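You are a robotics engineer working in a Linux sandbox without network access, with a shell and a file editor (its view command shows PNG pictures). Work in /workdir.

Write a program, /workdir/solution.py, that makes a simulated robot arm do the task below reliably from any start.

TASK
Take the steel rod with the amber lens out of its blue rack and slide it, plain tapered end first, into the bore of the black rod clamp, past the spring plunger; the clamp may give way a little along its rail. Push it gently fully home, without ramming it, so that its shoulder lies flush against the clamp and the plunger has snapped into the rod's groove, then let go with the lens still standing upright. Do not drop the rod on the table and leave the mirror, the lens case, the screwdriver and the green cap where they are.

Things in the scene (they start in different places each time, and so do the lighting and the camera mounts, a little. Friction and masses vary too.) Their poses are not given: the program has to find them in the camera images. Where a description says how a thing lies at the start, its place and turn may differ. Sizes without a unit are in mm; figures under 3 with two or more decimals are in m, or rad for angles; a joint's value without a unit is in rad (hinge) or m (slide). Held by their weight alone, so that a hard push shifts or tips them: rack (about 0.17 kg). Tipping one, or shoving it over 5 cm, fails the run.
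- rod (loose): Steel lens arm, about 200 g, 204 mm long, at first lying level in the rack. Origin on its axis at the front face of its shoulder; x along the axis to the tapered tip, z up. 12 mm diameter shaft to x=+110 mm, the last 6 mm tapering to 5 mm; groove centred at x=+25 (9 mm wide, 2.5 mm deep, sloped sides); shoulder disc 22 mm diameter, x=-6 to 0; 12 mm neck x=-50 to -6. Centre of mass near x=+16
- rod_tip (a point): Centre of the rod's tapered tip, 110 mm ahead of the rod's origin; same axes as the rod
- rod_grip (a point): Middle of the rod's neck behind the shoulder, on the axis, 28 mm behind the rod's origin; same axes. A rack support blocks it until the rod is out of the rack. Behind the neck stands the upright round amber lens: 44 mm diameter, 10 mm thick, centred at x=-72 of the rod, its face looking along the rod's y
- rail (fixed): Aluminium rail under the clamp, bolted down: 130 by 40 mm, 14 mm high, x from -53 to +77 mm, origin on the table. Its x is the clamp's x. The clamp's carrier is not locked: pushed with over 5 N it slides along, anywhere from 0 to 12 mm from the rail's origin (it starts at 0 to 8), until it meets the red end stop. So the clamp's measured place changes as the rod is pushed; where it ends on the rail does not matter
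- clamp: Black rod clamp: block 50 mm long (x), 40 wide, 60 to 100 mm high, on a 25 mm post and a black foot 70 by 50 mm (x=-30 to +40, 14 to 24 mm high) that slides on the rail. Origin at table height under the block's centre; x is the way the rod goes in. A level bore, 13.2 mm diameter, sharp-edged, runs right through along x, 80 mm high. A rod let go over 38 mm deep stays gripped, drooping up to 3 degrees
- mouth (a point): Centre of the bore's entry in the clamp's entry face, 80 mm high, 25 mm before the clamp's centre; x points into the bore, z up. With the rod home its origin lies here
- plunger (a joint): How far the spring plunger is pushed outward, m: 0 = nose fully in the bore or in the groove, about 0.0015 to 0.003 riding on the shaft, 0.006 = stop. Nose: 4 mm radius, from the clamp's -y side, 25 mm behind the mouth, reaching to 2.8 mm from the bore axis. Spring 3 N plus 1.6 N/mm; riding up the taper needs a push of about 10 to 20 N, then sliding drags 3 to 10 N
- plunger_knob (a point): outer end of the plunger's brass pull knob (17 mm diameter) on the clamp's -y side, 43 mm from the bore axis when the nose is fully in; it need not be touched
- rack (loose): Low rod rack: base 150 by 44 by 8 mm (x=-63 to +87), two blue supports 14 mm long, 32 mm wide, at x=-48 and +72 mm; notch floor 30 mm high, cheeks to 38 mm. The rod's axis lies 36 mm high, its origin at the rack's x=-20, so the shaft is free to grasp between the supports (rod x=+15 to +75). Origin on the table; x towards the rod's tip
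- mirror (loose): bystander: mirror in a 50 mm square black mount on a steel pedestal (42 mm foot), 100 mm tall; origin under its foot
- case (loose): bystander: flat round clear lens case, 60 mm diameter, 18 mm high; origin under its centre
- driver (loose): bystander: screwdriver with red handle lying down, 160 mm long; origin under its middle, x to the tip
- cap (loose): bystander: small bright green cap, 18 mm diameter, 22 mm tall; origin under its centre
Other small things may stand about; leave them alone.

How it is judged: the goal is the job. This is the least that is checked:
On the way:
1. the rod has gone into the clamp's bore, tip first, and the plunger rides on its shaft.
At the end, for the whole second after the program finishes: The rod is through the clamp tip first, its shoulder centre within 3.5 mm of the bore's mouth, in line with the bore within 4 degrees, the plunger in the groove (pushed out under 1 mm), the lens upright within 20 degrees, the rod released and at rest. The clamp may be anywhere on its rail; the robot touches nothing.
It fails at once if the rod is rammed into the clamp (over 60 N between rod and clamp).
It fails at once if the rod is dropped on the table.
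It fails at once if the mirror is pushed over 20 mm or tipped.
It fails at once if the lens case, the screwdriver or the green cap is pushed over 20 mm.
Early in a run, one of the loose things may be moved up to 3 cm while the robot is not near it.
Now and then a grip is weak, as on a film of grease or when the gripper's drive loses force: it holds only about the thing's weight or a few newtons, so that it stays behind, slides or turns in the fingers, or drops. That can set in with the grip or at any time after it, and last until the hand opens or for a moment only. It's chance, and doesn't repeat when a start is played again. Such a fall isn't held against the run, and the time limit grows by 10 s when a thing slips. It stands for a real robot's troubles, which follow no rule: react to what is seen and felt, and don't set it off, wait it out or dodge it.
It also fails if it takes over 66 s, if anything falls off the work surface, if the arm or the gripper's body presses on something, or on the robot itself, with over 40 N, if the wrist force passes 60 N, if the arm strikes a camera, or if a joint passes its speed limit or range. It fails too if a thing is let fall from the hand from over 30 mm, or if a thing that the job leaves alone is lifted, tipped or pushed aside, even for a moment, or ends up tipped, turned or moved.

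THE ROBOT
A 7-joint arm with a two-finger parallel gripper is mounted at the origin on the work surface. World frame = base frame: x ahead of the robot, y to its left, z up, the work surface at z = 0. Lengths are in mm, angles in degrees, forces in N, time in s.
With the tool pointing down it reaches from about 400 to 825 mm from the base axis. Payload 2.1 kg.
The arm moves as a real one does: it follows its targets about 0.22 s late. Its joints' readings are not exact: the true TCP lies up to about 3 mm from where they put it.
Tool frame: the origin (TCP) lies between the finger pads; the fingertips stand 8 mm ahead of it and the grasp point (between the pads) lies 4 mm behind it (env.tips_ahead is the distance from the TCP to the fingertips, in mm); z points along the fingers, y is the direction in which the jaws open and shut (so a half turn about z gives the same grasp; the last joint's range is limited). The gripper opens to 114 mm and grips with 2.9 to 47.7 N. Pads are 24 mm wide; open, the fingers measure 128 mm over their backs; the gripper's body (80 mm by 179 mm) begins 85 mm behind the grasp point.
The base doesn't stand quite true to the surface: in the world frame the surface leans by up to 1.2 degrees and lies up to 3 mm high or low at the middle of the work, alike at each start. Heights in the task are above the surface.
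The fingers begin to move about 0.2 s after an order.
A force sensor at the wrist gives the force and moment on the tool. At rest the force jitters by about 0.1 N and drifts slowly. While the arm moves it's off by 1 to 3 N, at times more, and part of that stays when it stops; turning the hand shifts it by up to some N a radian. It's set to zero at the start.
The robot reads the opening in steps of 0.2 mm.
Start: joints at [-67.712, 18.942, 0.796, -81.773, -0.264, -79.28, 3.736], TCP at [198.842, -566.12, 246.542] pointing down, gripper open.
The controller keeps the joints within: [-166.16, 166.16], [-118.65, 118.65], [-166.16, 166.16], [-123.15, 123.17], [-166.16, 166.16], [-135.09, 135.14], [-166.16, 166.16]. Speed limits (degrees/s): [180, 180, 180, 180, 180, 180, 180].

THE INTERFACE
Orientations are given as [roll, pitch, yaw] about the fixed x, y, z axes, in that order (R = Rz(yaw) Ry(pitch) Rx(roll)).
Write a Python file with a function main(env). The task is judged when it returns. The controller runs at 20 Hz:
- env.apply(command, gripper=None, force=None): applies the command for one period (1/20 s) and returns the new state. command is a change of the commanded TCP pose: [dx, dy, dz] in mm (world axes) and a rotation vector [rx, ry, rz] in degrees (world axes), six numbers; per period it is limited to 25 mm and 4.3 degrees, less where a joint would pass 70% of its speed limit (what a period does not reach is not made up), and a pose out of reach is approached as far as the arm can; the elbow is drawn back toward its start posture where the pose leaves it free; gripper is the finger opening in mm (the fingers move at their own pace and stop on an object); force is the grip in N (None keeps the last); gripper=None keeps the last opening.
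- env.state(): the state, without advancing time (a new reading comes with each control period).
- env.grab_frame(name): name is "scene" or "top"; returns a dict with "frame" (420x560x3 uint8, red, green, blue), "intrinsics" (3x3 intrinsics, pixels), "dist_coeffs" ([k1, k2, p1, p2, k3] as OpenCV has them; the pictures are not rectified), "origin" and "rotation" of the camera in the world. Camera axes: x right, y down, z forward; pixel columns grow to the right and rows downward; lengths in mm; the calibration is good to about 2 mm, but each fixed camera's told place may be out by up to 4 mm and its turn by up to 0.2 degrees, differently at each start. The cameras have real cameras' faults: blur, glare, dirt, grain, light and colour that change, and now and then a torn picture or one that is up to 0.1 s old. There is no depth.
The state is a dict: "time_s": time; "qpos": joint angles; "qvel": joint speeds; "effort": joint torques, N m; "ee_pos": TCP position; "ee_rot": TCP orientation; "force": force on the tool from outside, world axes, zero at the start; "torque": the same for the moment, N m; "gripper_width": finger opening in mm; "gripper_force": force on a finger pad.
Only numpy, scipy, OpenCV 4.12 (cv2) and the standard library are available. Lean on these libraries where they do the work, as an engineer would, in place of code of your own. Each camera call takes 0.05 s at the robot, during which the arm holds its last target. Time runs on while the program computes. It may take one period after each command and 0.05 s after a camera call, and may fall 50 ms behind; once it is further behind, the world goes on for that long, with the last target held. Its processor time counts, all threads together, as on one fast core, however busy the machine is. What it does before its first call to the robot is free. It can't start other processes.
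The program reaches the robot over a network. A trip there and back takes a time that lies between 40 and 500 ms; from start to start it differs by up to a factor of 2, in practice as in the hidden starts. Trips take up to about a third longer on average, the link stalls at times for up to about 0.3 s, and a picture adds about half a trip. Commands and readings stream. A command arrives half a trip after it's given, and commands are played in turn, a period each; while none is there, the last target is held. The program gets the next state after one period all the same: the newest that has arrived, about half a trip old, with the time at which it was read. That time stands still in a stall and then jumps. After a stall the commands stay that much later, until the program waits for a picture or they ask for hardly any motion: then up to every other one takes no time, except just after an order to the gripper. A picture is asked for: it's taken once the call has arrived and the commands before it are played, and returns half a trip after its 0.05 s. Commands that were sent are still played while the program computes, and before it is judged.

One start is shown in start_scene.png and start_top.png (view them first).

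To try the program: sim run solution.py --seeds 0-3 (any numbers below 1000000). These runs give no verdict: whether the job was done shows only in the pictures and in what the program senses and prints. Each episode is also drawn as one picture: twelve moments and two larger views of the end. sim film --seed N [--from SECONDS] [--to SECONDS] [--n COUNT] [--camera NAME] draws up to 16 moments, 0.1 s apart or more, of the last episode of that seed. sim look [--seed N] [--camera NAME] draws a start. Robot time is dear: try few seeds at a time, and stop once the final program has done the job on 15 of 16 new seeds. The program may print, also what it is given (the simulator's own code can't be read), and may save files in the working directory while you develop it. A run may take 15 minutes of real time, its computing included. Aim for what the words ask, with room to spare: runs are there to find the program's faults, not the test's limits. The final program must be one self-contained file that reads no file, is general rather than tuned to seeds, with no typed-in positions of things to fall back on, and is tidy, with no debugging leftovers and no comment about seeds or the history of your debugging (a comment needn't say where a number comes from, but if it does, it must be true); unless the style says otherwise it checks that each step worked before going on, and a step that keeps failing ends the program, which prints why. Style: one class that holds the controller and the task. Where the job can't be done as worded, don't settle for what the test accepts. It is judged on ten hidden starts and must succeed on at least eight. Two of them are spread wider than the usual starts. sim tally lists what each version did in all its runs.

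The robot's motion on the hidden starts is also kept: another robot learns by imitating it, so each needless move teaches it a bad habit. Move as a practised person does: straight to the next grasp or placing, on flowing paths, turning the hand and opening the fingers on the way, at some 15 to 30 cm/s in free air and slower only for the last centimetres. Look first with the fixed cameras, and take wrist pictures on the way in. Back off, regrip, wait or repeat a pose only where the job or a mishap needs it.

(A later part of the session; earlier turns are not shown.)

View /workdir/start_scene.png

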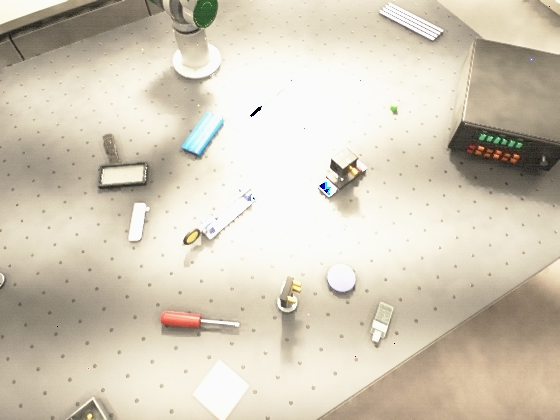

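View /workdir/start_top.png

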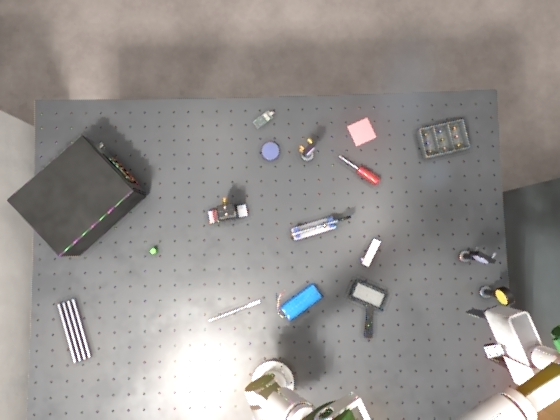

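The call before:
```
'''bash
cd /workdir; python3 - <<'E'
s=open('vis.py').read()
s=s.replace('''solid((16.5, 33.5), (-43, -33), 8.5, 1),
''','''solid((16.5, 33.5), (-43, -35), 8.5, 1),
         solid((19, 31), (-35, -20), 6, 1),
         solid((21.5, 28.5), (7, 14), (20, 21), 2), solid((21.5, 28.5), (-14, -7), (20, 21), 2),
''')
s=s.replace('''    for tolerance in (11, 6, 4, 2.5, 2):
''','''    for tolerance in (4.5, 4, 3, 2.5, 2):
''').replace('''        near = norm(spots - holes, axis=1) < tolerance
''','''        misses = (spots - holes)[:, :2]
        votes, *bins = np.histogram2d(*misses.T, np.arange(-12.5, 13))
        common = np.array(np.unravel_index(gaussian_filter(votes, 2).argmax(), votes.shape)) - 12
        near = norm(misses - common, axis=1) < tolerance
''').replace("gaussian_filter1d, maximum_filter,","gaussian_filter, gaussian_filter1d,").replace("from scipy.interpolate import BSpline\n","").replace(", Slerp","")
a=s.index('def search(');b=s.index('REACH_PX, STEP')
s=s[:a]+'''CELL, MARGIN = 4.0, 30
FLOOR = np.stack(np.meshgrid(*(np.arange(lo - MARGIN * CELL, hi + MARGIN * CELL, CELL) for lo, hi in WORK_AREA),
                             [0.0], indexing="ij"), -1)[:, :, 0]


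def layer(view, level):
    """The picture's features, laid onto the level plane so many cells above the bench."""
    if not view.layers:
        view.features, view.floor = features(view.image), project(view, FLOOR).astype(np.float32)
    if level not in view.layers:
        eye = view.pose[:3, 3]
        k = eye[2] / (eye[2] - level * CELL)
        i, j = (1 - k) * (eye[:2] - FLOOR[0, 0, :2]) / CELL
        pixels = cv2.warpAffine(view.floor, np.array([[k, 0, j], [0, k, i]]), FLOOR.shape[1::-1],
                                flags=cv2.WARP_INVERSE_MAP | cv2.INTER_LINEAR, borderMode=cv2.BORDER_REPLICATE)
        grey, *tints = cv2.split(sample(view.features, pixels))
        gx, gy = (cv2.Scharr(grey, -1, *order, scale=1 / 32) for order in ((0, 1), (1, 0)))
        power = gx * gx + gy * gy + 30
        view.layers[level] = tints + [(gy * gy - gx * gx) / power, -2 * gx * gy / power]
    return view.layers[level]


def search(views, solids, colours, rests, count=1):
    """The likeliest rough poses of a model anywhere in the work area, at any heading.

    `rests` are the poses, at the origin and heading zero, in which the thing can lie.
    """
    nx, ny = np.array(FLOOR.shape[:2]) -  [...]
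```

View /workdir/o.png

```text
0 [ 622.01 -285.81  106.55    0.  ] [0.18] [-0.13 -0.23  0.21] [ 0.36  0.76 -0.78] [4.11 0.58]
0 [432.12 140.5   93.17  -1.5 ] [0.27] [ 0.29 -0.68  0.31] [-0.46  0.98 -0.37] [1.95 1.17]
1 [ 614.03 -198.45   86.24    0.  ] [0.21] [0.08 0.1  1.22] [-0.72  0.17 -0.46] [0.59 0.12]
1 [517.25 186.54  70.19  -8.03] [0.21] [ 0.43  1.94 -2.7 ] [-0.24  0.04  0.68] [3.65 1.55]
2 [538.28 -84.97  82.86   0.  ] [0.22] [0.25 0.25 0.04] [-0.3  -0.02 -0.3 ] [0.62 0.14]
2 [529.06 153.94 108.5   -3.76] [0.26] [1.08 0.06 0.72] [-0.57 -0.33 -0.02] [0.37 0.33]
3 [ 585.56 -159.58   93.78    0.  ] [0.19] [-0.15 -0.35  0.16] [ 0.54 -0.14 -0.39] [0.4 0.1]
3 [465.97  98.18  73.47  -4.93] [0.26] [-0.06 -0.35  0.11] [ 0.48  0.32 -0.07] [0.33 0.55]
4 [ 534.56 -238.9   124.7     0.  ] [0.2] [-0.64  0.73  0.71] [-0.16 -0.56 -0.32] [0.62 0.14]
4 [546.41 158.86  73.22  -5.57] [0.25] [-0.35 -0.23 -0.3 ] [-0.35  0.71  0.21] [0.51 0.34]
5 [ 499.54 -233.21   51.56    0.  ] [0.21] [ 0.26 -0.34 -0.06] [-0.14  0.88  0.43] [0.47 0.12]
5 [496.1  218.91  80.8   -0.15] [0.19] [ 0.59  0.22 -0.24] [-0.9   1.78 -0.38] [0.37 0.5 ]
6 [ 498.93 -378.7    79.07    0.  ] [0.2] [ 0.09 -0.22 -0.52] [-0.86  1.32 -0.02] [0.51 0.11]
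6 [569.3   84.35  78.55  -2.32] [0.28] [-0.22 -0.22 -0.11] [ 0.36  0.43 -0.1 ] [0.33 0.85]
7 [ 517.07 -105.83  106.43    0.  ] [0.24] [0.53 0.2  0.13] [-0.2  -0.34 -0.02] [0.45 0.12]
7 [525.52 213.72  85.16  -8.76] [0.24] [-0.24 -0.33 -0.1 ] [ 0.83  1.09 -0.37] [0.52 0.33]
8 [ 458.37 -313.24   53.15    0.  ] [0.24] [-0.32 -0.01  0.29] [ 0.34 -0.19 -0.77] [0.49 0.12]
8 [493.4  222.51 102.06  -7.06] [0.26] [-0.   -0.53  0.24] [ 0.23  0.29 -0.39] [0.36 0.49]
9 [ 546.79 -108.77   58.35    0.  ] [0.22] [ 0.15  0.36 -0.03] [-0.75  0.47 -0.33] [0.45 0.1 ]
9 [447.01   3.71 101.37  -6.17] [0.23] [ 0.38 -0.18 -0.44] [-0.84  0.28 -0.12] [0.33 0.71]
10 [ 421.42 -279.82   58.37    0.  ] [0.24] [ 0.23 -0.27  0.08] [-0.44  0.05 -0.09] [0.39 0.1 ]
10 [490.2   55.39  76.04  -4.16] [0.24] [ 0.04  0.5  -1.2 ] [-0.01  0.27  0.57] [0.32 0.4 ]
11 [ 518.15 -351.38  120.67    0.  ] [0.15] [-0.28 -0.08 -0.04] [ 1.11 -0.78 -0.54] [0.5  0.12]
11 [456.64  27.23  71.51  -0.27] [0.2] [-0.08 -0.28 -0.36] [ 1.13  0.72 -1.  ] [0.38 1.03]
12 [ 564.16 -273.86   89.68    0.  ] [0.22] [-0.06 -0.44  0.23] [-0.73  1.74 -0.55] [0.44 0.13]
12 [551.3   46.38  77.28  -2.35] [0.28] [ 0.12  0.09 -0.57] [0.29 0.27 0.35] [0.41 0.64]
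13 [ 585.15 -147.59  118.78    0.  ] [0.21] [ 0.36 -0.01  0.34] [ 0.31 -0.32 -0.69] [0.43 0.11]
13 [555.75  42.84  80.21  -0.42] [0.26] [ 0.36  0.14 -0.14] [-0.52 -0.01  0.54] [0.33 0.28]
14 [ 421.73 -229.33   65.67    0.  ] [0.24] [ 0.24 -0.45  0.62] [0.15 0.98 0.11] [0.43 0.1 ]
14 [469.31  78.19  71.84  -4.18] [0.29] [-0.03 -0.21 -0.47] [ 0.25 -0.32  0.24] [0.31 0.39]
15 [ 643.69 -129.01  115.51    0.  ] [0.17] [0.11 0.93 1.11] [-0.02 -0.41  0.04] [0.43 0.1 ]
15 [513.6  161.23 104.49  -5.03] [0.25] [0.18 0.18 0.1 ] [0.18 0.53 0.03] [0.31 0.09]
seed 3: ran (29.47 s, 1.46 s of it while the program computed)
  peaks (forces smoothed over 0.04 s; joint_speed as a share of its limit): {'wrist_N': 9.34, 'joint_speed': 0.26}
  printed:
    cpu 4.797008463999999 2.802668477
    [[ 9.99999995e-01 -9.74258782e-05  0.00000000e+00 -3.18473593e-01]
     [ 9.74258782e-05  9.99999995e-01  0.00000000e+00 -6.29873835e-02]
     [ 0.00000000e+00  0.00000000e+00  1.00000000e+00  0.00000000e+00]
     [ 0.00000000e+00  0.00000000e+00  0.00000000e+00  1.00000000e+00]] 0.16810986989568683
seed 3 drawn, picture: /workdir/pics/film_17_3.png
1 run
hover  1.35 -687.0  269.7  169.9 |  -0.3   0.5   0.1 |  0.0 -0.0  0.0 |  -0.0   0.2  -0.2 |  0.01 -0.00 -0.00 | 113.6  0.0  3.8
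hover  1.60 -677.7  255.0  165.6 |  -9.5  15.0   5.1 | -0.0  0.1 -0.1 |  -0.3   0.4   0.3 |  0.01  0.01 -0.00 | 109.9  0.0  4.0
hover  1.85 -656.0  220.7  155.4 | -23.0  35.6  11.6 | -0.0  0.3 -0.2 |  -1.0   0.5   0.0 |  0.03  0.01  0.00 | 77.8  0.0  5.9
hover  2.10 -624.0  170.1  140.3 | -33.2  50.5  16.5 | -0.0  0.3  0.1 |  -0.4   1.3   0.1 |  0.02  0.01 -0.01 | 44.4  0.0 10.2
hover  2.35 -584.8  108.2  121.9 | -40.9  61.8  20.0 | -0.0  0.3  0.1 |   0.5  -0.2  -0.2 |  0.02  0.00  0.00 | 40.1  0.0 16.8
hover  2.60 -542.3   41.1  102.0 | -44.7  67.5  24.2 | -0.1  0.5  0.1 |  -0.1   0.1  -1.0 |  0.02  0.00 -0.00 | 40.1  0.0 24.9
hover  2.85 -500.6  -24.7   82.5 | -43.5  66.4  24.4 | -0.1  0.5  0.2 |  -0.5  -0.7  -0.1 |  0.01  0.00 -0.00 | 40.1  0.0 33.5
hover  3.10 -463.8  -82.8   65.2 | -36.3  61.7  20.2 |  0.2  0.2  0.3 |  -0.3   1.7  -0.6 | -0.00  0.01  0.00 | 40.1  0.0 41.6
hover  3.35 -435.6 -127.3   52.0 | -28.4  48.3  16.6 |  0.0  0.3  0.2 |  -0.5   0.2  -0.8 | -0.01 -0.01 -0.00 | 40.1  0.0 48.3
hover  3.60 -418.6 -154.1   44.0 | -17.1  31.1  11.5 |  0.0  0.3  0.2 |   0.2   0.4  -0.0 | -0.01 -0.02 -0.00 | 40.1  0.0 53.1
hover  3.85 -414.4 -160.9   42.0 |  -6.2  10.6   5.0 | -0.0  0.2 -0.0 |  -0.3   0.3  -0.4 | -0.01 -0.01 -0.01 | 40.1  0.0 55.6
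hover  4.10 -414.4 -160.9   42.0 |  -2.7   3.2   2.4 | -0.0  0.3 -0.2 |  -0.0   0.3  -0.1 |  0.00  0.01 -0.00 | 40.1  0.0 56.2
down   4.88 -414.4 -160.9   36.0 |  -2.3   2.2   8.0 |  0.0  0.3 -0.2 |   0.1   0.3  -0.2 |  0.01  0.01  0.00 | 40.1  0.0 56.0
down   5.12 -414.4 -160.9    4.8 |  -3.2   0.3  32.2 | -0.2  0.4 -0.2 |  -0.4  -0.3   0.1 |  0.01  0.01 -0.01 | 40.1  0.0 55.9
down   5.38 -414.4 -160.9  -31.9 |  -2.5   1.4  37.4 | -0.1  0.3 -0.2 |  -0.3  -0.3  -0.1 |  0.01  0.00  0.00 | 40.1  0.0 55.8
down   5.62 -414.4 -160.9  -48.0 |  -2.2   2.1  19.3 |  0.0  0.2 -0.2 |  -0.3  -0.1  -0.4 |  0.00 -0.00  0.00 | 40.1  0.0 55.8
down   5.88 -414.4 -160.9  -48.0 |  -2.2   2.2   4.3 |  0.0  0.2 -0.2 |   0.2   0.2  -0.6 |  0.01  0.01 -0.00 | 40.1  0.0 55.7
close  5.97 -414.4 -160.9  -48.0 |  -2.3   2.1   3.1 | -0.0  0.3 -0.2 |  -0.1  -0.1  -0.5 | -0.00  0.01 -0.01 | 40.1  0.0 55.6
close  6.08 -414.4 -160.9  -48.0 |  -2.3   2.1   2.6 | -0.0  0.3 -0.2 |  -0.2   0.1  -0.2 |  0.00  0.01 -0.00 | 40.1  0.0 55.6
close  6.17 -414.4 -160.9  -48.0 |  -2.2   2.2   2.3 | -0.0  0.3 -0.2 |  -0.1   0.1  -0.2 |  0.01 -0.00 -0.00 | 39.7  0.0 55.5
close  6.28 -414.4 -160.9  -48.0 |  -2.1   2.4   2.0 |  0.0  0.2 -0.2 |  -0.1   0.1  -0.4 |  0.00  0.01  0.00 | 30.7  0.0 55.5
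close  6.38 -414.4 -160.9  -48.0 |  -2.0   2.3   1.8 | -0.0  0.2 -0.2 |   0.6  -0.3  -0.6 | -0.09 -0.07 -0.00 | 17.7  0.2 55.4
close  6.47 -414.4 -160.9  -48.0 |  -1.7   2.4   1.8 |  0.0  0.2 -0.1 |   0.2   0.1   1.2 | -0.04 -0.11 -0.00 | 10.7 45.0 55.3
close  6.58 -414.4 -160.9  -48.0 |  -1.7   2.4   1.8 | -0.0  0.2 -0.1 |   0.5  -0.1   1.7 | -0.04 -0.08 -0.01 | 10.7 45.0 55.2
close  6.67 -414.4 -160.9  -48.0 |  -1.7   2.5   1.8 | -0.0  0.2 -0.1 |   0.3  -0.3   2.3 | -0.11 -0.06  0.00 | 10.7 45.0 55.2
close  6.78 -414.4 -160.9  -48.0 |  -1.7   2.5   1.8 |  0.0  0.2 -0.1 |   0.5  -0.3   2.1 | -0.10 -0.08  0.00 | 10.7 45.0 55.1
close  6.88 -414.4 -160.9  -48.0 |  -1.7   2.5   1.8 |  0.0  0.2 -0.1 |   0.6  -0.1   2.1 | -0.07 -0.11 -0.00 | 10.7 45.0 55.1
close  6.97 -414.4 -160.9  -48.0 |  -1.7   2.5   1.8 |  0.0  0.2 -0.1 |   0.8  -0.0   1.9 | -0.05 -0.14 -0.00 | 10.7 45.0 55.0
close  7.08 -414.4 -160.9  -48.0 |  -1.7   2.4   1.8 |  0.0  0.2 -0.1 |   0.7   0.0   1.9 | -0.05 -0.14 -0.00 | 10.7 45.0 55.0
lift   7.38 -414.4 -160.9  -30.1 |  -2.0   2.7 -15.9 |  0.1  0.2 -0.2 |  -0.2  -0.4  -1.7 | -0.14  0.01  0.00 | 10.7 45.0 54.9
lift   7.62 -414.4 -160.9   10.7 |  -1.6   5.2 -39.4 |  0.6  0.0 -0.2 |   0.1  -0.1  -3.3 |  0.02 -0.03 -0.00 | 10.7 45.0 54.7
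lift   7.88 -414.4 -160.9   45.3 |  -2.4   2.6 -32.4 |  0.1  0.2 -0.2 |  -0.8   0.3  -1.7 |  0.01 -0.04 -0.00 | 10.7 45.0 54.6
lift   8.12 -414.4 -160.9   52.0 |  -2.3   2.2  -7.1 |  0.0  0.3 -0.2 |  -0.5   0.1  -1.8 |  0.02 -0.04 -0.00 | 10.7 45.0 54.4
lift   8.38 -414.4 -160.9   52.0 |  -2.1   2.5   0.7 |  0.0  0.2 -0.2 |  -0.3   0.2  -2.6 |  0.01 -0.03  0.00 | 10.7 45.0 54.4
carry  8.85 -411.1 -159.1   51.9 |  -5.5   0.5   2.0 |  0.0  0.2 -0.1 |  -0.3   0.1  -2.8 |  0.02 -0.03 -0.00 | 10.7 45.0 54.3
carry  9.10 -375.6 -140.2   51.2 | -37.7 -17.8   4.7 | -0.6  0.5  1.2 |  -0.6  -1.7  -2.4 | -0.10  0.03 -0.00 | 10.7 45.0 54.7
carry  9.35 -310.2 -105.3   49.9 | -65.6 -32.6   4.6 | -0.3  0.4  2.3 |  -0.6   0.3  -2.4 | -0.01  0.01 -0.00 | 10.7 45.0 58.6
carry  9.60 -232.3  -63.7   48.4 | -78.4 -41.4   5.7 | -0.3  0.4  3.3 |  -0.8   0.1  -1.8 |  0.00 -0.01  0.00 | 10.7 45.0 65.5
carry  9.85 -162.9  -26.6   47.0 | -70.0 -38.6   6.1 | -0.3  0.3  3.0 |  -1.1  -0.3  -2.1 |  0.01 -0.04  0.00 | 10.7 45.0 75.6
carry 10.10 -120.4   -3.9   46.1 | -46.0 -23.0   5.5 | -0.0  0.2  1.6 |   0.6  -0.1  -2.7 |  0.03 -0.08 -0.00 | 10.7 45.0 86.1
carry 10.35 -112.3    0.0   43.5 | -13.9  -4.4   7.1 | -0.0  0.2  0.1 |   0.2   0.8  -2.8 |  0.06 -0.10 -0.01 | 10.7 45.0 92.9
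carry 10.60 -105.5    0.0   21.0 |  -8.7   0.7  24.2 | -0.2  0.2 -0.1 |  -0.3   0.2  -2.2 |  0.02 -0.04 -0.01 | 10.7 45.0 94.7
carry 10.85  -98.7    0.0   -1.5 |  -8.7   1.8  24.3 | -0.0  0.2 -0.2 |   0.2  -0.4  -3.0 |  0.00 -0.03 -0.01 | 10.7 45.0 95.7
carry 11.10  -98.0    0.0   -4.0 |  -3.7   2.3   6.8 |  0.1  0.3 -0.2 |  -0.1  -0.1  -2.9 |  0.00 -0.04  0.00 | 10.7 45.0 96.5
carry 11.35  -98.0    0.0   -4.0 |  -2.4   2.1   2.6 |  0.0  0.2 -0.2 |  -0.1   0.1  -2.8 |  0.00 -0.04 -0.00 | 10.7 45.0 96.6
carry 11.60  -98.0    0.0   -4.0 |  -2.3   2.7   1.8 |  0.1  0.3 -0.2 |  -0.4   0.2  -2.9 |  0.01 -0.04 -0.01 | 10.7 45.0 96.5
ins   11.93  -97.2    0.0   -4.0 |  -3.2   3.6   1.1 |  0.2  0.3 -0.2 |  -0.2   0.1  -2.8 |  0.01 -0.04 -0.00 | 10.7 45.0 96.3
ins   12.03  -95.6    0.0   -4.0 |  -4.7   3.5   1.3 |  0.2  0.3 -0.2 |  -0.4   0.3  -2.8 |  0.01 -0.02 -0.01 | 10.7 45.0 96.3
ins   12.12  -94.0    0.0   -4.0 |  -5.6   2.9   1.6 |  0.1  0.3 -0.2 |  -0.2   0.1  -2.7 |  0.00 -0.03  0.00 | 10.7 45.0 96.4
ins   12.22  -92.4   -0.0   -4.0 |  -5.9   2.4   1.8 |  0.1  0.2 -0.2 |  -0.2   0.3  -2.5 |  0.01 -0.03 -0.01 | 10.7 45.0 96.5
ins   12.32  -90.8   -0.0   -4.0 |  -6.0   2.2   1.9 |  0.0  0.2 -0.2 |  -0.3  -0.1  -2.7 | -0.00 -0.03  0.00 | 10.7 45.0 96.7
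ins   12.43  -89.2   -0.0   -4.0 |  -6.1   2.0   1.9 |  0.0  0.2 -0.2 |  -0.6   0.0  -2.6 | -0.00 -0.04 -0.01 | 10.7 45.0 96.9
ins   12.53  -87.6   -0.0   -4.0 |  -6.1   2.1   2.0 |  0.0  0.2 -0.2 |  -0.3   0.3  -2.6 |  0.01 -0.04 -0.01 | 10.7 45.0 97.0
ins   12.62  -86.0   -0.0   -4.0 |  -6.1   2.1   2.0 |  0.0  0.2 -0.2 |  -0.5   0.1  -2.8 |  0.00 -0.04 -0.00 | 10.7 45.0 97.2
ins   12.72  -84.4   -0.0   -4.0 |  -6.1   2.2   2.0 |  0.0  0.2 -0.2 |  -0.1   0.0  -2.7 |  0.00 -0.03 -0.00 | 10.7 45.0 97.4
ins   12.82  -82.8   -0.0   -4.0 |  -6.2   2.2   2.0 |  0.1  0.2 -0.2 |  -0.3   0.2  -2.6 |  0.01 -0.04 -0.01 | 10.7 45.0 97.6
ins   12.93  -81.2   -0.0   -4.0 |  -6.2   2.2   2.0 |  0.1  0.2 -0.2 |  -0.2  -0.1  -3.0 |  0.01 -0.03  0.00 | 10.7 45.0 97.8
ins   13.03  -79.6   -0.0   -4.0 |  -6.2   2.2   2.0 |  0.1  0.2 -0.2 |  -0.2  -0.2  -2.7 |  0.01 -0.03 -0.01 | 10.7 45.0 98.0
ins   13.12  -78.0   -0.0   -4.0 |  -6.2   2.2   2.0 |  0.1  0.2 -0.2 |  -0.5   0.4  -2.5 |  0.00 -0.04 -0.01 | 10.7 45.0 98.2
ins   13.22  -76.5   -0.0   -4.0 |  -6.2   1.9   2.0 | -0.0  0.2 -0.2 |  -0.5   0.3  -2.5 | -0.01 -0.00 -0.01 | 10.7 45.0 98.4
ins   13.32  -74.9   -0.0   -4.0 |  -5.9   0.6   2.1 | -0.2  0.2 -0.2 |   0.0  -0.3  -2.6 | -0.06 -0.05 -0.00 | 10.7 45.0 98.5
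ins   13.43  -73.3   -0.0   -4.0 |  -6.0   1.4   2.0 | -0.1  0.2 -0.2 |  -0.4   0.4  -2.4 |  0.00 -0.04 -0.01 | 10.7 45.0 98.8
ins   13.53  -71.7   -0.0   -4.0 |  -6.0   1.5   2.1 | -0.1  0.2 -0.2 |  -0.4  -0.3  -2.8 | -0.03 -0.04 -0.01 | 10.7 45.0 98.9
ins   13.62  -70.1   -0.0   -4.0 |  -6.1   1.5   2.1 | -0.0  0.2 -0.2 |  -0.6  -0.4  -2.7 | -0.07 -0.04 -0.03 | 10.7 45.0 99.1
ins   13.72  -68.5   -0.0   -4.0 |  -6.1   1.6   2.2 | -0.0  0.2 -0.2 |  -0.3  -0.3  -2.6 | -0.10 -0.04 -0.03 | 10.7 45.0 99.3
ins   13.82  -66.9   -0.0   -4.0 |  -6.2   1.7   2.2 | -0.0  0.2 -0.2 |  -0.8  -0.7  -2.2 | -0.13 -0.03 -0.04 | 10.7 45.0 99.5
ins   13.93  -65.3   -0.1   -4.0 |  -6.2   1.7   2.2 | -0.0  0.2 -0.2 |  -0.2  -0.8  -2.6 | -0.17 -0.02 -0.06 | 10.7 45.0 99.7
ins   14.03  -63.7   -0.1   -4.0 |  -6.2   1.7   2.2 | -0.0  0.2 -0.2 |  -0.3  -0.5  -2.3 | -0.19 -0.01 -0.07 | 10.7 45.0 99.9
ins   14.12  -62.1   -0.1   -3.9 |  -6.2   1.8   2.2 | -0.0  0.2 -0.2 |  -0.1  -0.7  -2.4 | -0.22 -0.02 -0.08 | 10.7 45.0 100.1
ins   14.22  -60.6   -0.1   -3.9 |  -6.2   1.8   2.2 | -0.0  0.2 -0.2 |  -0.6  -1.3  -2.2 | -0.26 -0.00 -0.09 | 10.7 45.0 100.3
ins   14.32  -59.0   -0.1   -3.9 |  -6.3   1.8   2.2 |  0.0  0.2 -0.2 |  -0.4  -1.3  -2.5 | -0.27  0.00 -0.08 | 10.7 45.0 100.5
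ins   14.43  -57.4   -0.2   -3.9 |  -6.6   1.9   2.2 |  0.0  0.2 -0.3 |  -0.5  -1.6  -2.3 | -0.28  0.01 -0.09 | 10.7 45.0 100.7
ins   14.53  -55.8   -0.2   -3.9 |  -7.2   2.0   2.1 |  0.0  0.2 -0.3 |  -0.2  -1.3  -2.5 | -0.27 -0.00 -0.09 | 10.7 45.0 100.8
ins   14.62  -54.2   -0.2   -3.9 |  -8.1   1.9   2.2 |  0.0  0.3 -0.3 |  -1.7  -1.2  -2.1 | -0.29  0.22 -0.07 | 10.7 45.0 101.0
ins   14.72  -52.7   -0.3   -3.9 |  -9.5   1.9   2.3 |  0.0  0.5 -0.2 |  -1.6  -0.8  -1.9 | -0.25  0.21 -0.06 | 10.7 45.0 101.2
ins   14.82  -51.2   -0.3   -3.9 | -10.9   2.0   2.3 |  0.0  0.6 -0.4 |  -2.4  -0.9  -1.8 | -0.25  0.35 -0.04 | 10.7 45.0 101.4
ins   14.93  -49.8   -0.3   -3.9 | -10.9   2.0   2.3 |  0.0  0.6 -0.3 |  -5.0  -1.1  -1.2 | -0.30  0.84 -0.03 | 10.7 45.0 101.6
ins   15.03  -48.4   -0.3   -3.8 | -10.0   1.9   2.2 |  0.0  0.5 -0.3 |  -5.2  -1.2  -1.9 | -0.34  0.85 -0.01 | 10.7 45.0 101.7
ins   15.12  -47.1   -0.4   -3.8 |  -8.2   1.8   2.2 | -0.0  0.4 -0.2 |  -3.7  -2.2  -1.8 | -0.41  0.60  0.01 | 10.7 45.0 101.8
ins   15.22  -45.7   -0.4   -3.8 |  -7.2   1.8   2.2 | -0.0  0.3 -0.2 |  -3.2  -1.8  -1.8 | -0.43  0.55  0.00 | 10.7 45.0 102.0
ins   15.32  -44.2   -0.4   -3.8 |  -6.6   1.8   2.2 | -0.0  0.3 -0.2 |  -3.0  -2.1  -1.9 | -0.47  0.55  0.01 | 10.7 45.0 102.2
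ins   15.43  -42.8   -0.5   -3.8 |  -6.2   1.9   2.1 | -0.0  0.3 -0.2 |  -3.0  -2.5  -2.0 | -0.50  0.54 -0.00 | 10.7 45.0 102.4
ins   15.53  -41.3   -0.5   -3.8 |  -5.8   1.9   2.1 |  0.0  0.3 -0.2 |  -3.1  -2.8  -2.1 | -0.52  0.55 -0.00 | 10.7 45.0 102.6
ins   15.62  -39.9   -0.6   -3.7 |  -5.5   2.0   2.1 |  0.0  0.2 -0.2 |  -3.0  -3.0  -1.7 | -0.53  0.55 -0.01 | 10.7 45.0 102.8
ins   15.72  -38.5   -0.7   -3.7 |  -5.2   2.0   2.1 |  0.0  0.2 -0.2 |  -3.3  -3.1  -2.0 | -0.58  0.56 -0.00 | 10.7 45.0 103.0
ins   15.82  -37.0   -0.7   -3.7 |  -5.0   2.0   2.1 |  0.0  0.2 -0.1 |  -3.3  -3.1  -2.0 | -0.60  0.54 -0.00 | 10.7 45.0 103.1
ins   15.93  -35.6   -0.8   -3.7 |  -5.2   2.1   2.1 |  0.0  0.2 -0.2 |  -3.3  -3.1  -1.9 | -0.61  0.54 -0.01 | 10.7 45.0 103.3
ins   16.02  -34.2   -0.9   -3.7 |  -5.4   2.2   2.1 |  0.0  0.2 -0.2 |  -3.4  -2.7  -2.1 | -0.62  0.53  0.00 | 10.7 45.0 103.5
ins   16.12  -32.8   -0.9   -3.7 |  -5.6   2.2   2.1 |  0.0  0.2 -0.2 |  -3.3  -2.9  -2.1 | -0.62  0.54  0.00 | 10.7 45.0 103.6
ins   16.23  -31.3   -1.0   -3.7 |  -5.7   2.2   2.0 |  0.0  0.2 -0.2 |  -3.3  -3.0  -1.6 | -0.62  0.56  0.00 | 10.7 45.0 103.8
ins   16.32  -29.9   -1.0   -3.6 |  -5.8   2.3   2.0 |  0.0  0.2 -0.1 |  -3.3  -2.8  -1.8 | -0.62  0.55  0.01 | 10.7 45.0 103.9
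ins   16.43  -28.5   -1.1   -3.6 |  -5.8   2.3   2.0 |  0.0  0.2 -0.1 |  -3.4  -2.5  -1.9 | -0.63  0.56  0.01 | 10.7 45.0 104.0
ins   16.52  -27.0   -1.2   -3.6 |  -5.8   2.3   2.0 |  0.0  0.2 -0.0 |  -3.2  -2.9  -2.0 | -0.63  0.56  0.00 | 10.7 45.0 104.1
ins   16.62  -25.6   -1.2   -3.6 |  -5.8   2.3   2.0 |  0.1  0.2  0.0 |  -3.0  -2.9  -1.8 | -0.64  0.55  0.01 | 10.7 45.0 104.2
ins   16.73  -24.2   -1.3   -3.6 |  -5.8   2.4   2.0 |  0.1  0.2  0.0 |  -3.3  -2.9  -1.7 | -0.63  0.54  0.01 | 10.7 45.0 104.4
ins   16.82  -22.8   -1.3   -3.5 |  -5.8   2.4   2.0 |  0.1  0.2 -0.1 |  -3.2  -2.8  -2.2 | -0.61  0.55  0.02 | 10.7 45.0 104.6
ins   16.93  -21.3   -1.4   -3.5 |  -5.8   2.5   2.0 |  0.1  0.3 -0.1 |  -2.5  -2.6  -1.7 | -0.59  0.54  0.03 | 10.7 45.0 104.9
ins   17.02  -19.9   -1.5   -3.5 |  -5.8   2.5   1.9 |  0.1  0.2 -0.1 |  -3.1  -2.9  -1.6 | -0.57  0.55  0.03 | 10.7 45.0 105.0
ins   17.12  -18.4   -1.5   -3.5 |  -5.8   2.6   1.9 |  0.1  0.2 -0.1 |  -3.2  -2.8  -1.6 | -0.54  0.53  0.04 | 10.7 45.0 105.2
ins   17.23  -17.7   -1.6   -3.5 |  -5.1   2.6   1.9 |  0.1  0.2 -0.1 |  -2.9  -2.7  -1.6 | -0.51  0.53  0.06 | 10.7 45.0 105.4
ins   17.32  -17.7   -1.6   -3.5 |  -3.6   2.6   1.9 |  0.1  0.2 -0.2 |  -3.2  -2.6  -1.6 | -0.50  0.52  0.06 | 10.7 45.0 105.6
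ins   17.43  -17.7   -1.6   -3.5 |  -2.6   2.6   1.9 |  0.1  0.2 -0.2 |  -2.6  -1.9  -1.5 | -0.46  0.47  0.07 | 10.7 45.0 105.7
ins   17.52  -17.7   -1.6   -3.5 |  -2.2   2.6   1.9 |  0.1  0.2 -0.2 |  -2.5  -2.1  -1.8 | -0.44  0.47  0.07 | 10.7 45.0 105.7
ins   17.62  -17.7   -1.6   -3.5 |  -2.1   2.6   1.9 |  0.1  0.2 -0.2 |  -2.7  -1.9  -1.7 | -0.42  0.46  0.07 | 10.7 45.0 105.7
open  17.95  -17.7   -1.6   -3.5 |  -2.1   2.6   1.9 |  0.1  0.2 -0.2 |  -2.2  -1.7  -1.7 | -0.37  0.43  0.09 | 10.7 45.0 105.7
open  18.05  -17.7   -1.6   -3.5 |  -2.1   2.6   1.9 |  0.1  0.2 -0.2 |  -2.3  -1.7  -1.8 | -0.36  0.42  0.08 | 10.7 45.0 105.7
open  18.15  -17.7   -1.6   -3.5 |  -2.1   2.5   1.9 |  0.1  0.2 -0.2 |  -2.4  -1.9  -1.7 | -0.36  0.41  0.06 | 11.0 23.5 105.7
open  18.25  -17.7   -1.6   -3.5 |   1.6   4.6   1.7 |  0.4 -0.1 -0.7 |  -1.7  -0.9  -0.3 | -0.03  0.16 -0.06 | 20.0  0.0 106.3
open  18.35  -17.7   -1.6   -3.5 |   3.7   5.8   1.7 |  0.6 -0.0 -0.2 |   0.4  -0.1  -0.8 | -0.01 -0.01  0.00 | 32.2  0.0 106.0
open  18.45  -17.7   -1.6   -3.5 |   1.4   2.6   1.9 |  0.1  0.0  0.0 |  -0.1  -0.1  -0.4 | -0.01  0.03  0.00 | 35.6  0.0 105.6
open  18.55  -17.7   -1.6   -3.5 |   0.3   2.4   1.9 |  0.0  0.1 -0.1 |  -0.2  -0.2  -0.5 |  0.01  0.02 -0.01 | 35.9  0.0 105.6
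open  18.65  -17.7   -1.6   -3.5 |  -0.2   2.5   1.9 |  0.1  0.1 -0.1 |  -0.1  -0.1  -0.4 | -0.00  0.01 -0.00 | 36.1  0.0 105.6
open  18.75  -17.7   -1.6   -3.5 |  -1.1   2.4   1.9 |  0.1  0.2 -0.1 |  -0.2   0.1  -0.5 |  0.00 -0.00 -0.00 | 36.1  0.0 105.6
back  19.05  -34.7   -1.6   -3.5 |  14.1   2.1   2.1 |  0.0  0.2 -0.1 |   0.2   0.1  -0.4 |  0.01 -0.01  0.00 | 36.1  0.0 105.4
back  19.30  -60.6   -1.6   -3.5 |  22.8   0.2   2.1 | -0.0  0.3 -0.1 |   0.0  -0.5  -0.2 | -0.00 -0.00 -0.01 | 36.1  0.0 103.0
back  19.55  -63.7   -1.6   -3.5 |   2.1   1.5   1.9 |  0.1  0.3 -0.4 |  -0.2  -0.8  -0.4 |  0.01  0.02 -0.00 | 36.1  0.0 100.2
close220.03  -63.7   -1.6   -3.5 |  -1.3   2.3   2.0 |  0.1  0.2 -0.1 |   0.1   0.0  -0.1 |  0.00  0.00 -0.00 | 36.1  0.0 99.4
close220.28  -63.7   -1.6   -3.5 |  -1.9   2.3   2.0 |  0.1  0.2 -0.2 |  -0.1  -0.0  -0.3 |  0.01  0.00 -0.00 | 20.2  0.0 99.4
close220.53  -63.7   -1.6   -3.5 |  -1.9   2.0   2.0 |  0.0  0.2 -0.1 |   0.4   0.2  -0.3 |  0.02 -0.06  0.09 | 11.0 45.0 99.3
close220.78  -63.7   -1.6   -3.5 |  -2.0   2.1   2.0 |  0.0  0.2 -0.1 |   0.1   0.1  -0.3 |  0.03 -0.07  0.11 | 11.0 45.0 99.3
home  21.08  -62.1   -1.6   -3.5 |  -3.5   2.1   2.0 |  0.0  0.2 -0.2 |   0.5   0.2  -0.3 |  0.03 -0.09  0.11 | 11.0 45.0 99.4
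home  21.18  -60.5   -1.6   -3.5 |  -5.2   2.1   2.0 |  0.0  0.2 -0.2 |   0.7   0.1  -0.6 |  0.03 -0.11  0.12 | 11.0 45.0 99.4
home  21.28  -58.9   -1.6   -3.5 |  -6.8   2.2   2.0 |  0.1  0.2 -0.3 |   0.5   0.3  -0.4 |  0.03 -0.14  0.13 | 11.0 45.0 99.5
home  21.38  -57.3   -1.5   -3.5 |  -8.3   2.3   2.1 |  0.1  0.3 -0.4 |  -0.8  -0.1  -0.3 | -0.01  0.11  0.13 | 11.0 45.0 99.7
home  21.48  -55.8   -1.6   -3.5 |  -9.8   2.5   2.1 |  0.1  0.4 -0.5 |  -1.0  -0.4  -0.3 | -0.02  0.16  0.12 | 11.0 45.0 99.9
home  21.58  -54.3   -1.6   -3.5 | -11.3   2.4   2.2 |  0.1  0.6 -0.4 |  -1.2  -0.2   0.7 | -0.02  0.16  0.10 | 11.0 45.0 100.2
home  21.68  -52.8   -1.6   -3.5 | -12.1   2.7   2.2 |  0.1  0.6 -0.5 |  -2.0  -0.3   0.4 | -0.04  0.31  0.11 | 11.0 45.0 100.4
home  21.78  -51.4   -1.6   -3.4 | -12.1   2.8   2.2 |  0.1  0.6 -0.6 |  -3.6  -0.7   0.6 | -0.12  0.66  0.07 | 11.0 45.0 100.6
home  21.88  -50.0   -1.6   -3.4 | -10.1   2.7   2.0 |  0.0  0.5 -0.5 |  -3.7  -1.0   1.1 | -0.13  0.69  0.07 | 11.0 45.0 100.8
home  21.98  -48.6   -1.6   -3.4 |  -8.5   2.5   1.9 | -0.0  0.4 -0.4 |  -4.0  -0.6   1.4 | -0.14  0.70  0.07 | 11.0 45.0 101.0
home  22.08  -47.3   -1.6   -3.4 |  -7.1   2.4   2.0 | -0.0  0.3 -0.3 |  -3.8  -0.7   0.9 | -0.12  0.69  0.06 | 11.0 45.0 101.2
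home  22.18  -45.9   -1.6   -3.3 |  -6.0   2.4   2.1 |  0.0  0.3 -0.2 |  -3.5  -0.5   0.8 | -0.12  0.63  0.06 | 11.0 45.0 101.4
home  22.28  -44.5   -1.6   -3.3 |  -5.4   2.5   2.2 |  0.0  0.2 -0.2 |  -2.7  -0.5   0.4 | -0.11  0.58  0.05 | 11.0 45.0 101.6
home  22.38  -43.1   -1.6   -3.3 |  -5.2   2.5   2.3 |  0.0  0.2 -0.2 |  -2.6  -0.2  -0.2 | -0.10  0.56  0.04 | 11.0 45.0 101.7
home  22.48  -41.7   -1.7   -3.3 |  -5.2   2.6   2.2 |  0.0  0.2 -0.2 |  -2.6  -0.0   0.3 | -0.09  0.52  0.03 | 11.0 45.0 101.9
home  22.58  -40.3   -1.7   -3.3 |  -5.1   2.6   2.2 |  0.1  0.2 -0.2 |  -2.7  -0.4   0.2 | -0.08  0.47  0.03 | 11.0 45.0 102.1
home  22.68  -38.8   -1.7   -3.3 |  -5.4   2.6   2.2 |  0.1  0.2 -0.2 |  -3.1  -0.4   0.6 | -0.11  0.54  0.03 | 11.0 45.0 102.3
home  22.78  -37.4   -1.7   -3.3 |  -5.4   2.5   2.2 |  0.1  0.2 -0.2 |  -2.5  -0.7   1.0 | -0.09  0.47  0.06 | 11.0 45.0 102.4
home  22.88  -36.0   -1.7   -3.2 |  -5.6   2.4   2.3 |  0.1  0.2 -0.2 |  -2.6  -0.4   1.2 | -0.10  0.50  0.07 | 11.0 45.0 102.6
home  22.98  -34.6   -1.7   -3.2 |  -5.8   2.4   2.3 |  0.1  0.3 -0.2 |  -2.7  -0.9   1.6 | -0.11  0.50  0.08 | 11.0 45.0 102.8
home  23.08  -33.2   -1.7   -3.2 |  -5.9   2.4   2.2 |  0.1  0.3 -0.2 |  -2.7  -0.7   1.7 | -0.10  0.53  0.09 | 11.0 45.0 103.0
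home  23.18  -31.7   -1.7   -3.1 |  -6.1   2.4   2.2 |  0.1  0.3 -0.2 |  -2.9  -0.8   2.4 | -0.11  0.57  0.09 | 11.0 45.0 103.2
home  23.28  -30.3   -1.8   -3.1 |  -6.2   2.4   2.2 |  0.1  0.3 -0.2 |  -3.2  -1.0   2.2 | -0.12  0.60  0.09 | 11.0 45.0 103.4
home  23.38  -29.0   -1.8   -3.0 |  -6.1   2.4   2.1 |  0.1  0.3 -0.2 |  -3.4  -0.8   2.5 | -0.08  0.61  0.10 | 11.0 45.0 103.6
home  23.48  -27.6   -1.8   -3.0 |  -5.8   2.4   2.1 |  0.1  0.2 -0.2 |  -2.6  -0.4   2.7 | -0.06  0.55  0.10 | 11.0 45.0 103.8
home  23.58  -26.1   -1.8   -2.9 |  -5.4   2.3   2.0 |  0.1  0.2 -0.2 |  -2.9  -0.1   2.8 | -0.03  0.48  0.10 | 11.0 45.0 103.9
home  23.68  -24.7   -1.8   -2.8 |  -5.4   2.3   2.0 |  0.1  0.2 -0.2 |  -2.8  -0.1   3.2 | -0.00  0.51  0.10 | 11.0 45.0 104.1
home  23.78  -23.3   -1.8   -2.8 |  -5.2   2.3   1.9 |  0.1  0.2 -0.2 |  -1.8   0.2   3.1 |  0.03  0.28  0.12 | 11.0 45.0 104.3
home  23.88  -21.8   -1.8   -2.7 |  -2.1   2.1   1.9 |  0.0  0.2  0.2 |  -1.4  -0.7   4.1 | -0.06  0.65  0.06 | 11.0 45.0 104.5
home  23.98  -20.3   -1.8   -2.6 |  -3.6   2.2   1.8 |  0.0  0.1 -0.2 |  -1.1  -0.1   2.9 | -0.02  0.08  0.06 | 11.0 45.0 104.7
home  24.08  -18.8   -1.8   -2.5 |  -5.1   2.2   1.8 |  0.0  0.2 -0.1 |  -1.9  -0.3   3.2 |  0.02  0.36  0.08 | 11.0 45.0 104.9
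home  24.18  -17.3   -1.8   -2.5 |  -6.6   2.3   1.7 |  0.1  0.3 -0.2 |  -2.0   0.1   2.6 |  0.02  0.38  0.09 | 11.0 45.0 105.0
home  24.28  -15.9   -1.8   -2.4 |  -7.9   2.3   1.8 |  0.1  0.4 -0.3 |  -4.0  -0.2   2.8 | -0.01  0.76  0.08 | 11.0 45.0 105.2
home  24.38  -14.6   -1.8   -2.3 |  -9.0   2.3   1.8 |  0.1  0.5 -0.3 |  -5.2  -0.0   2.9 | -0.02  1.11  0.08 | 11.0 45.0 105.4
home  24.48  -13.3   -1.8   -2.3 |  -9.2   2.4   1.7 |  0.1  0.5 -0.4 |  -5.4   0.0   2.7 | -0.02  1.07  0.10 | 11.0 45.0 105.6
home  24.58  -12.0   -1.8   -2.2 |  -9.4   2.4   1.7 |  0.1  0.5 -0.4 |  -5.4  -0.1   2.5 | -0.03  1.08  0.09 | 11.0 45.0 105.8
home  24.68  -10.8   -1.8   -2.2 |  -9.6   2.4   1.6 |  0.1  0.5 -0.5 |  -5.6  -0.3   2.2 | -0.04  1.09  0.09 | 11.0 45.0 105.9
home  24.78   -9.5   -1.8   -2.1 |  -9.7   2.4   1.6 |  0.1  0.5 -0.5 |  -5.5  -0.1   2.0 | -0.05  1.10  0.10 | 11.0 45.0 106.1
home  24.88   -8.2   -1.9   -2.1 |  -9.7   2.4   1.6 |  0.1  0.5 -0.5 |  -5.4  -0.0   1.9 | -0.06  1.10  0.09 | 11.0 45.0 106.3
home  24.98   -7.0   -1.9   -2.0 |  -9.7   2.4   1.5 |  0.1  0.5 -0.5 |  -5.0  -0.2   1.4 | -0.08  1.10  0.09 | 11.0 45.0 106.4
home  25.08   -5.7   -1.9   -2.0 |  -9.8   2.5   1.5 |  0.1  0.5 -0.5 |  -5.2  -0.3   1.5 | -0.07  1.11  0.09 | 11.0 45.0 106.6
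home  25.18   -4.4   -1.9   -2.0 |  -9.8   2.5   1.5 |  0.1  0.5 -0.5 |  -5.3  -0.7   1.7 | -0.08  1.12  0.09 | 11.0 45.0 106.7
home  25.28   -3.1   -1.9   -1.9 |  -9.8   2.5   1.5 |  0.1  0.5 -0.5 |  -5.2  -0.5   1.2 | -0.09  1.11  0.09 | 11.0 45.0 106.9
home  25.38   -3.1   -1.9   -1.9 |  -9.3   2.5   1.5 |  0.1  0.6 -0.5 |  -6.7  -0.6   1.6 | -0.10  1.39  0.10 | 11.0 45.0 107.0
home  25.48   -3.1   -1.9   -1.9 |  -9.3   2.5   1.5 |  0.1  0.7 -0.5 |  -8.2  -0.5   1.9 | -0.11  1.65  0.10 | 11.0 45.0 107.2
home  25.58   -3.1   -1.9   -1.9 |  -9.3   2.5   1.6 |  0.2  0.7 -0.5 |  -8.6  -0.5   2.0 | -0.12  1.79  0.10 | 11.0 45.0 107.2
home  25.68   -3.1   -1.9   -1.9 |  -9.3   2.5   1.6 |  0.2  0.7 -0.4 |  -9.2  -0.5   2.2 | -0.13  1.89  0.11 | 11.0 45.0 107.2
home  25.78   -3.1   -1.9   -1.9 |  -9.3   2.5   1.6 |  0.2  0.7 -0.4 |  -9.0  -0.6   2.4 | -0.12  1.90  0.10 | 11.0 45.0 107.2
open2 26.26   -3.1   -1.9   -1.9 |  -9.2   2.5   1.6 |  0.2  0.8 -0.5 |  -8.9  -0.7   2.5 | -0.13  1.88  0.07 | 11.4 23.3 107.3
open2 26.51   -3.1   -1.9   -1.9 |   2.3   4.9   1.2 |  0.4  0.2 -0.2 |  -2.8   3.7  -0.6 |  0.33  0.55 -0.08 | 37.7  1.2 107.7
open2 26.76   -3.1   -1.9   -1.9 |   2.4   3.3   1.3 |  0.1  0.0 -0.1 |  -0.4  -0.2  -0.4 | -0.01  0.02 -0.00 | 39.9  0.0 107.4
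open2 27.01   -3.1   -1.9   11.3 |  -0.2   2.6 -11.3 |  0.1  0.2 -0.1 |  -0.1  -0.1  -0.4 | -0.00  0.00  0.00 | 40.1  0.0 107.3
open2 27.26   -3.1   -1.9   51.9 |  -1.7   2.5 -35.7 |  0.2  0.3 -0.1 |   0.3   0.7  -1.6 |  0.00  0.01 -0.00 | 40.1  0.0 107.3
open2 27.51   -3.1   -1.9   84.7 |  -2.4   1.5 -30.6 |  0.0  0.2 -0.3 |   0.0  -0.0  -0.7 |  0.00  0.01  0.00 | 40.1  0.0 107.5
open2 27.76   -3.1   -1.9   88.1 |  -2.7   1.5  -4.9 | -0.0  0.2 -0.3 |  -0.6   0.2   0.2 |  0.01  0.01 -0.01 | 40.1  0.0 107.7
```

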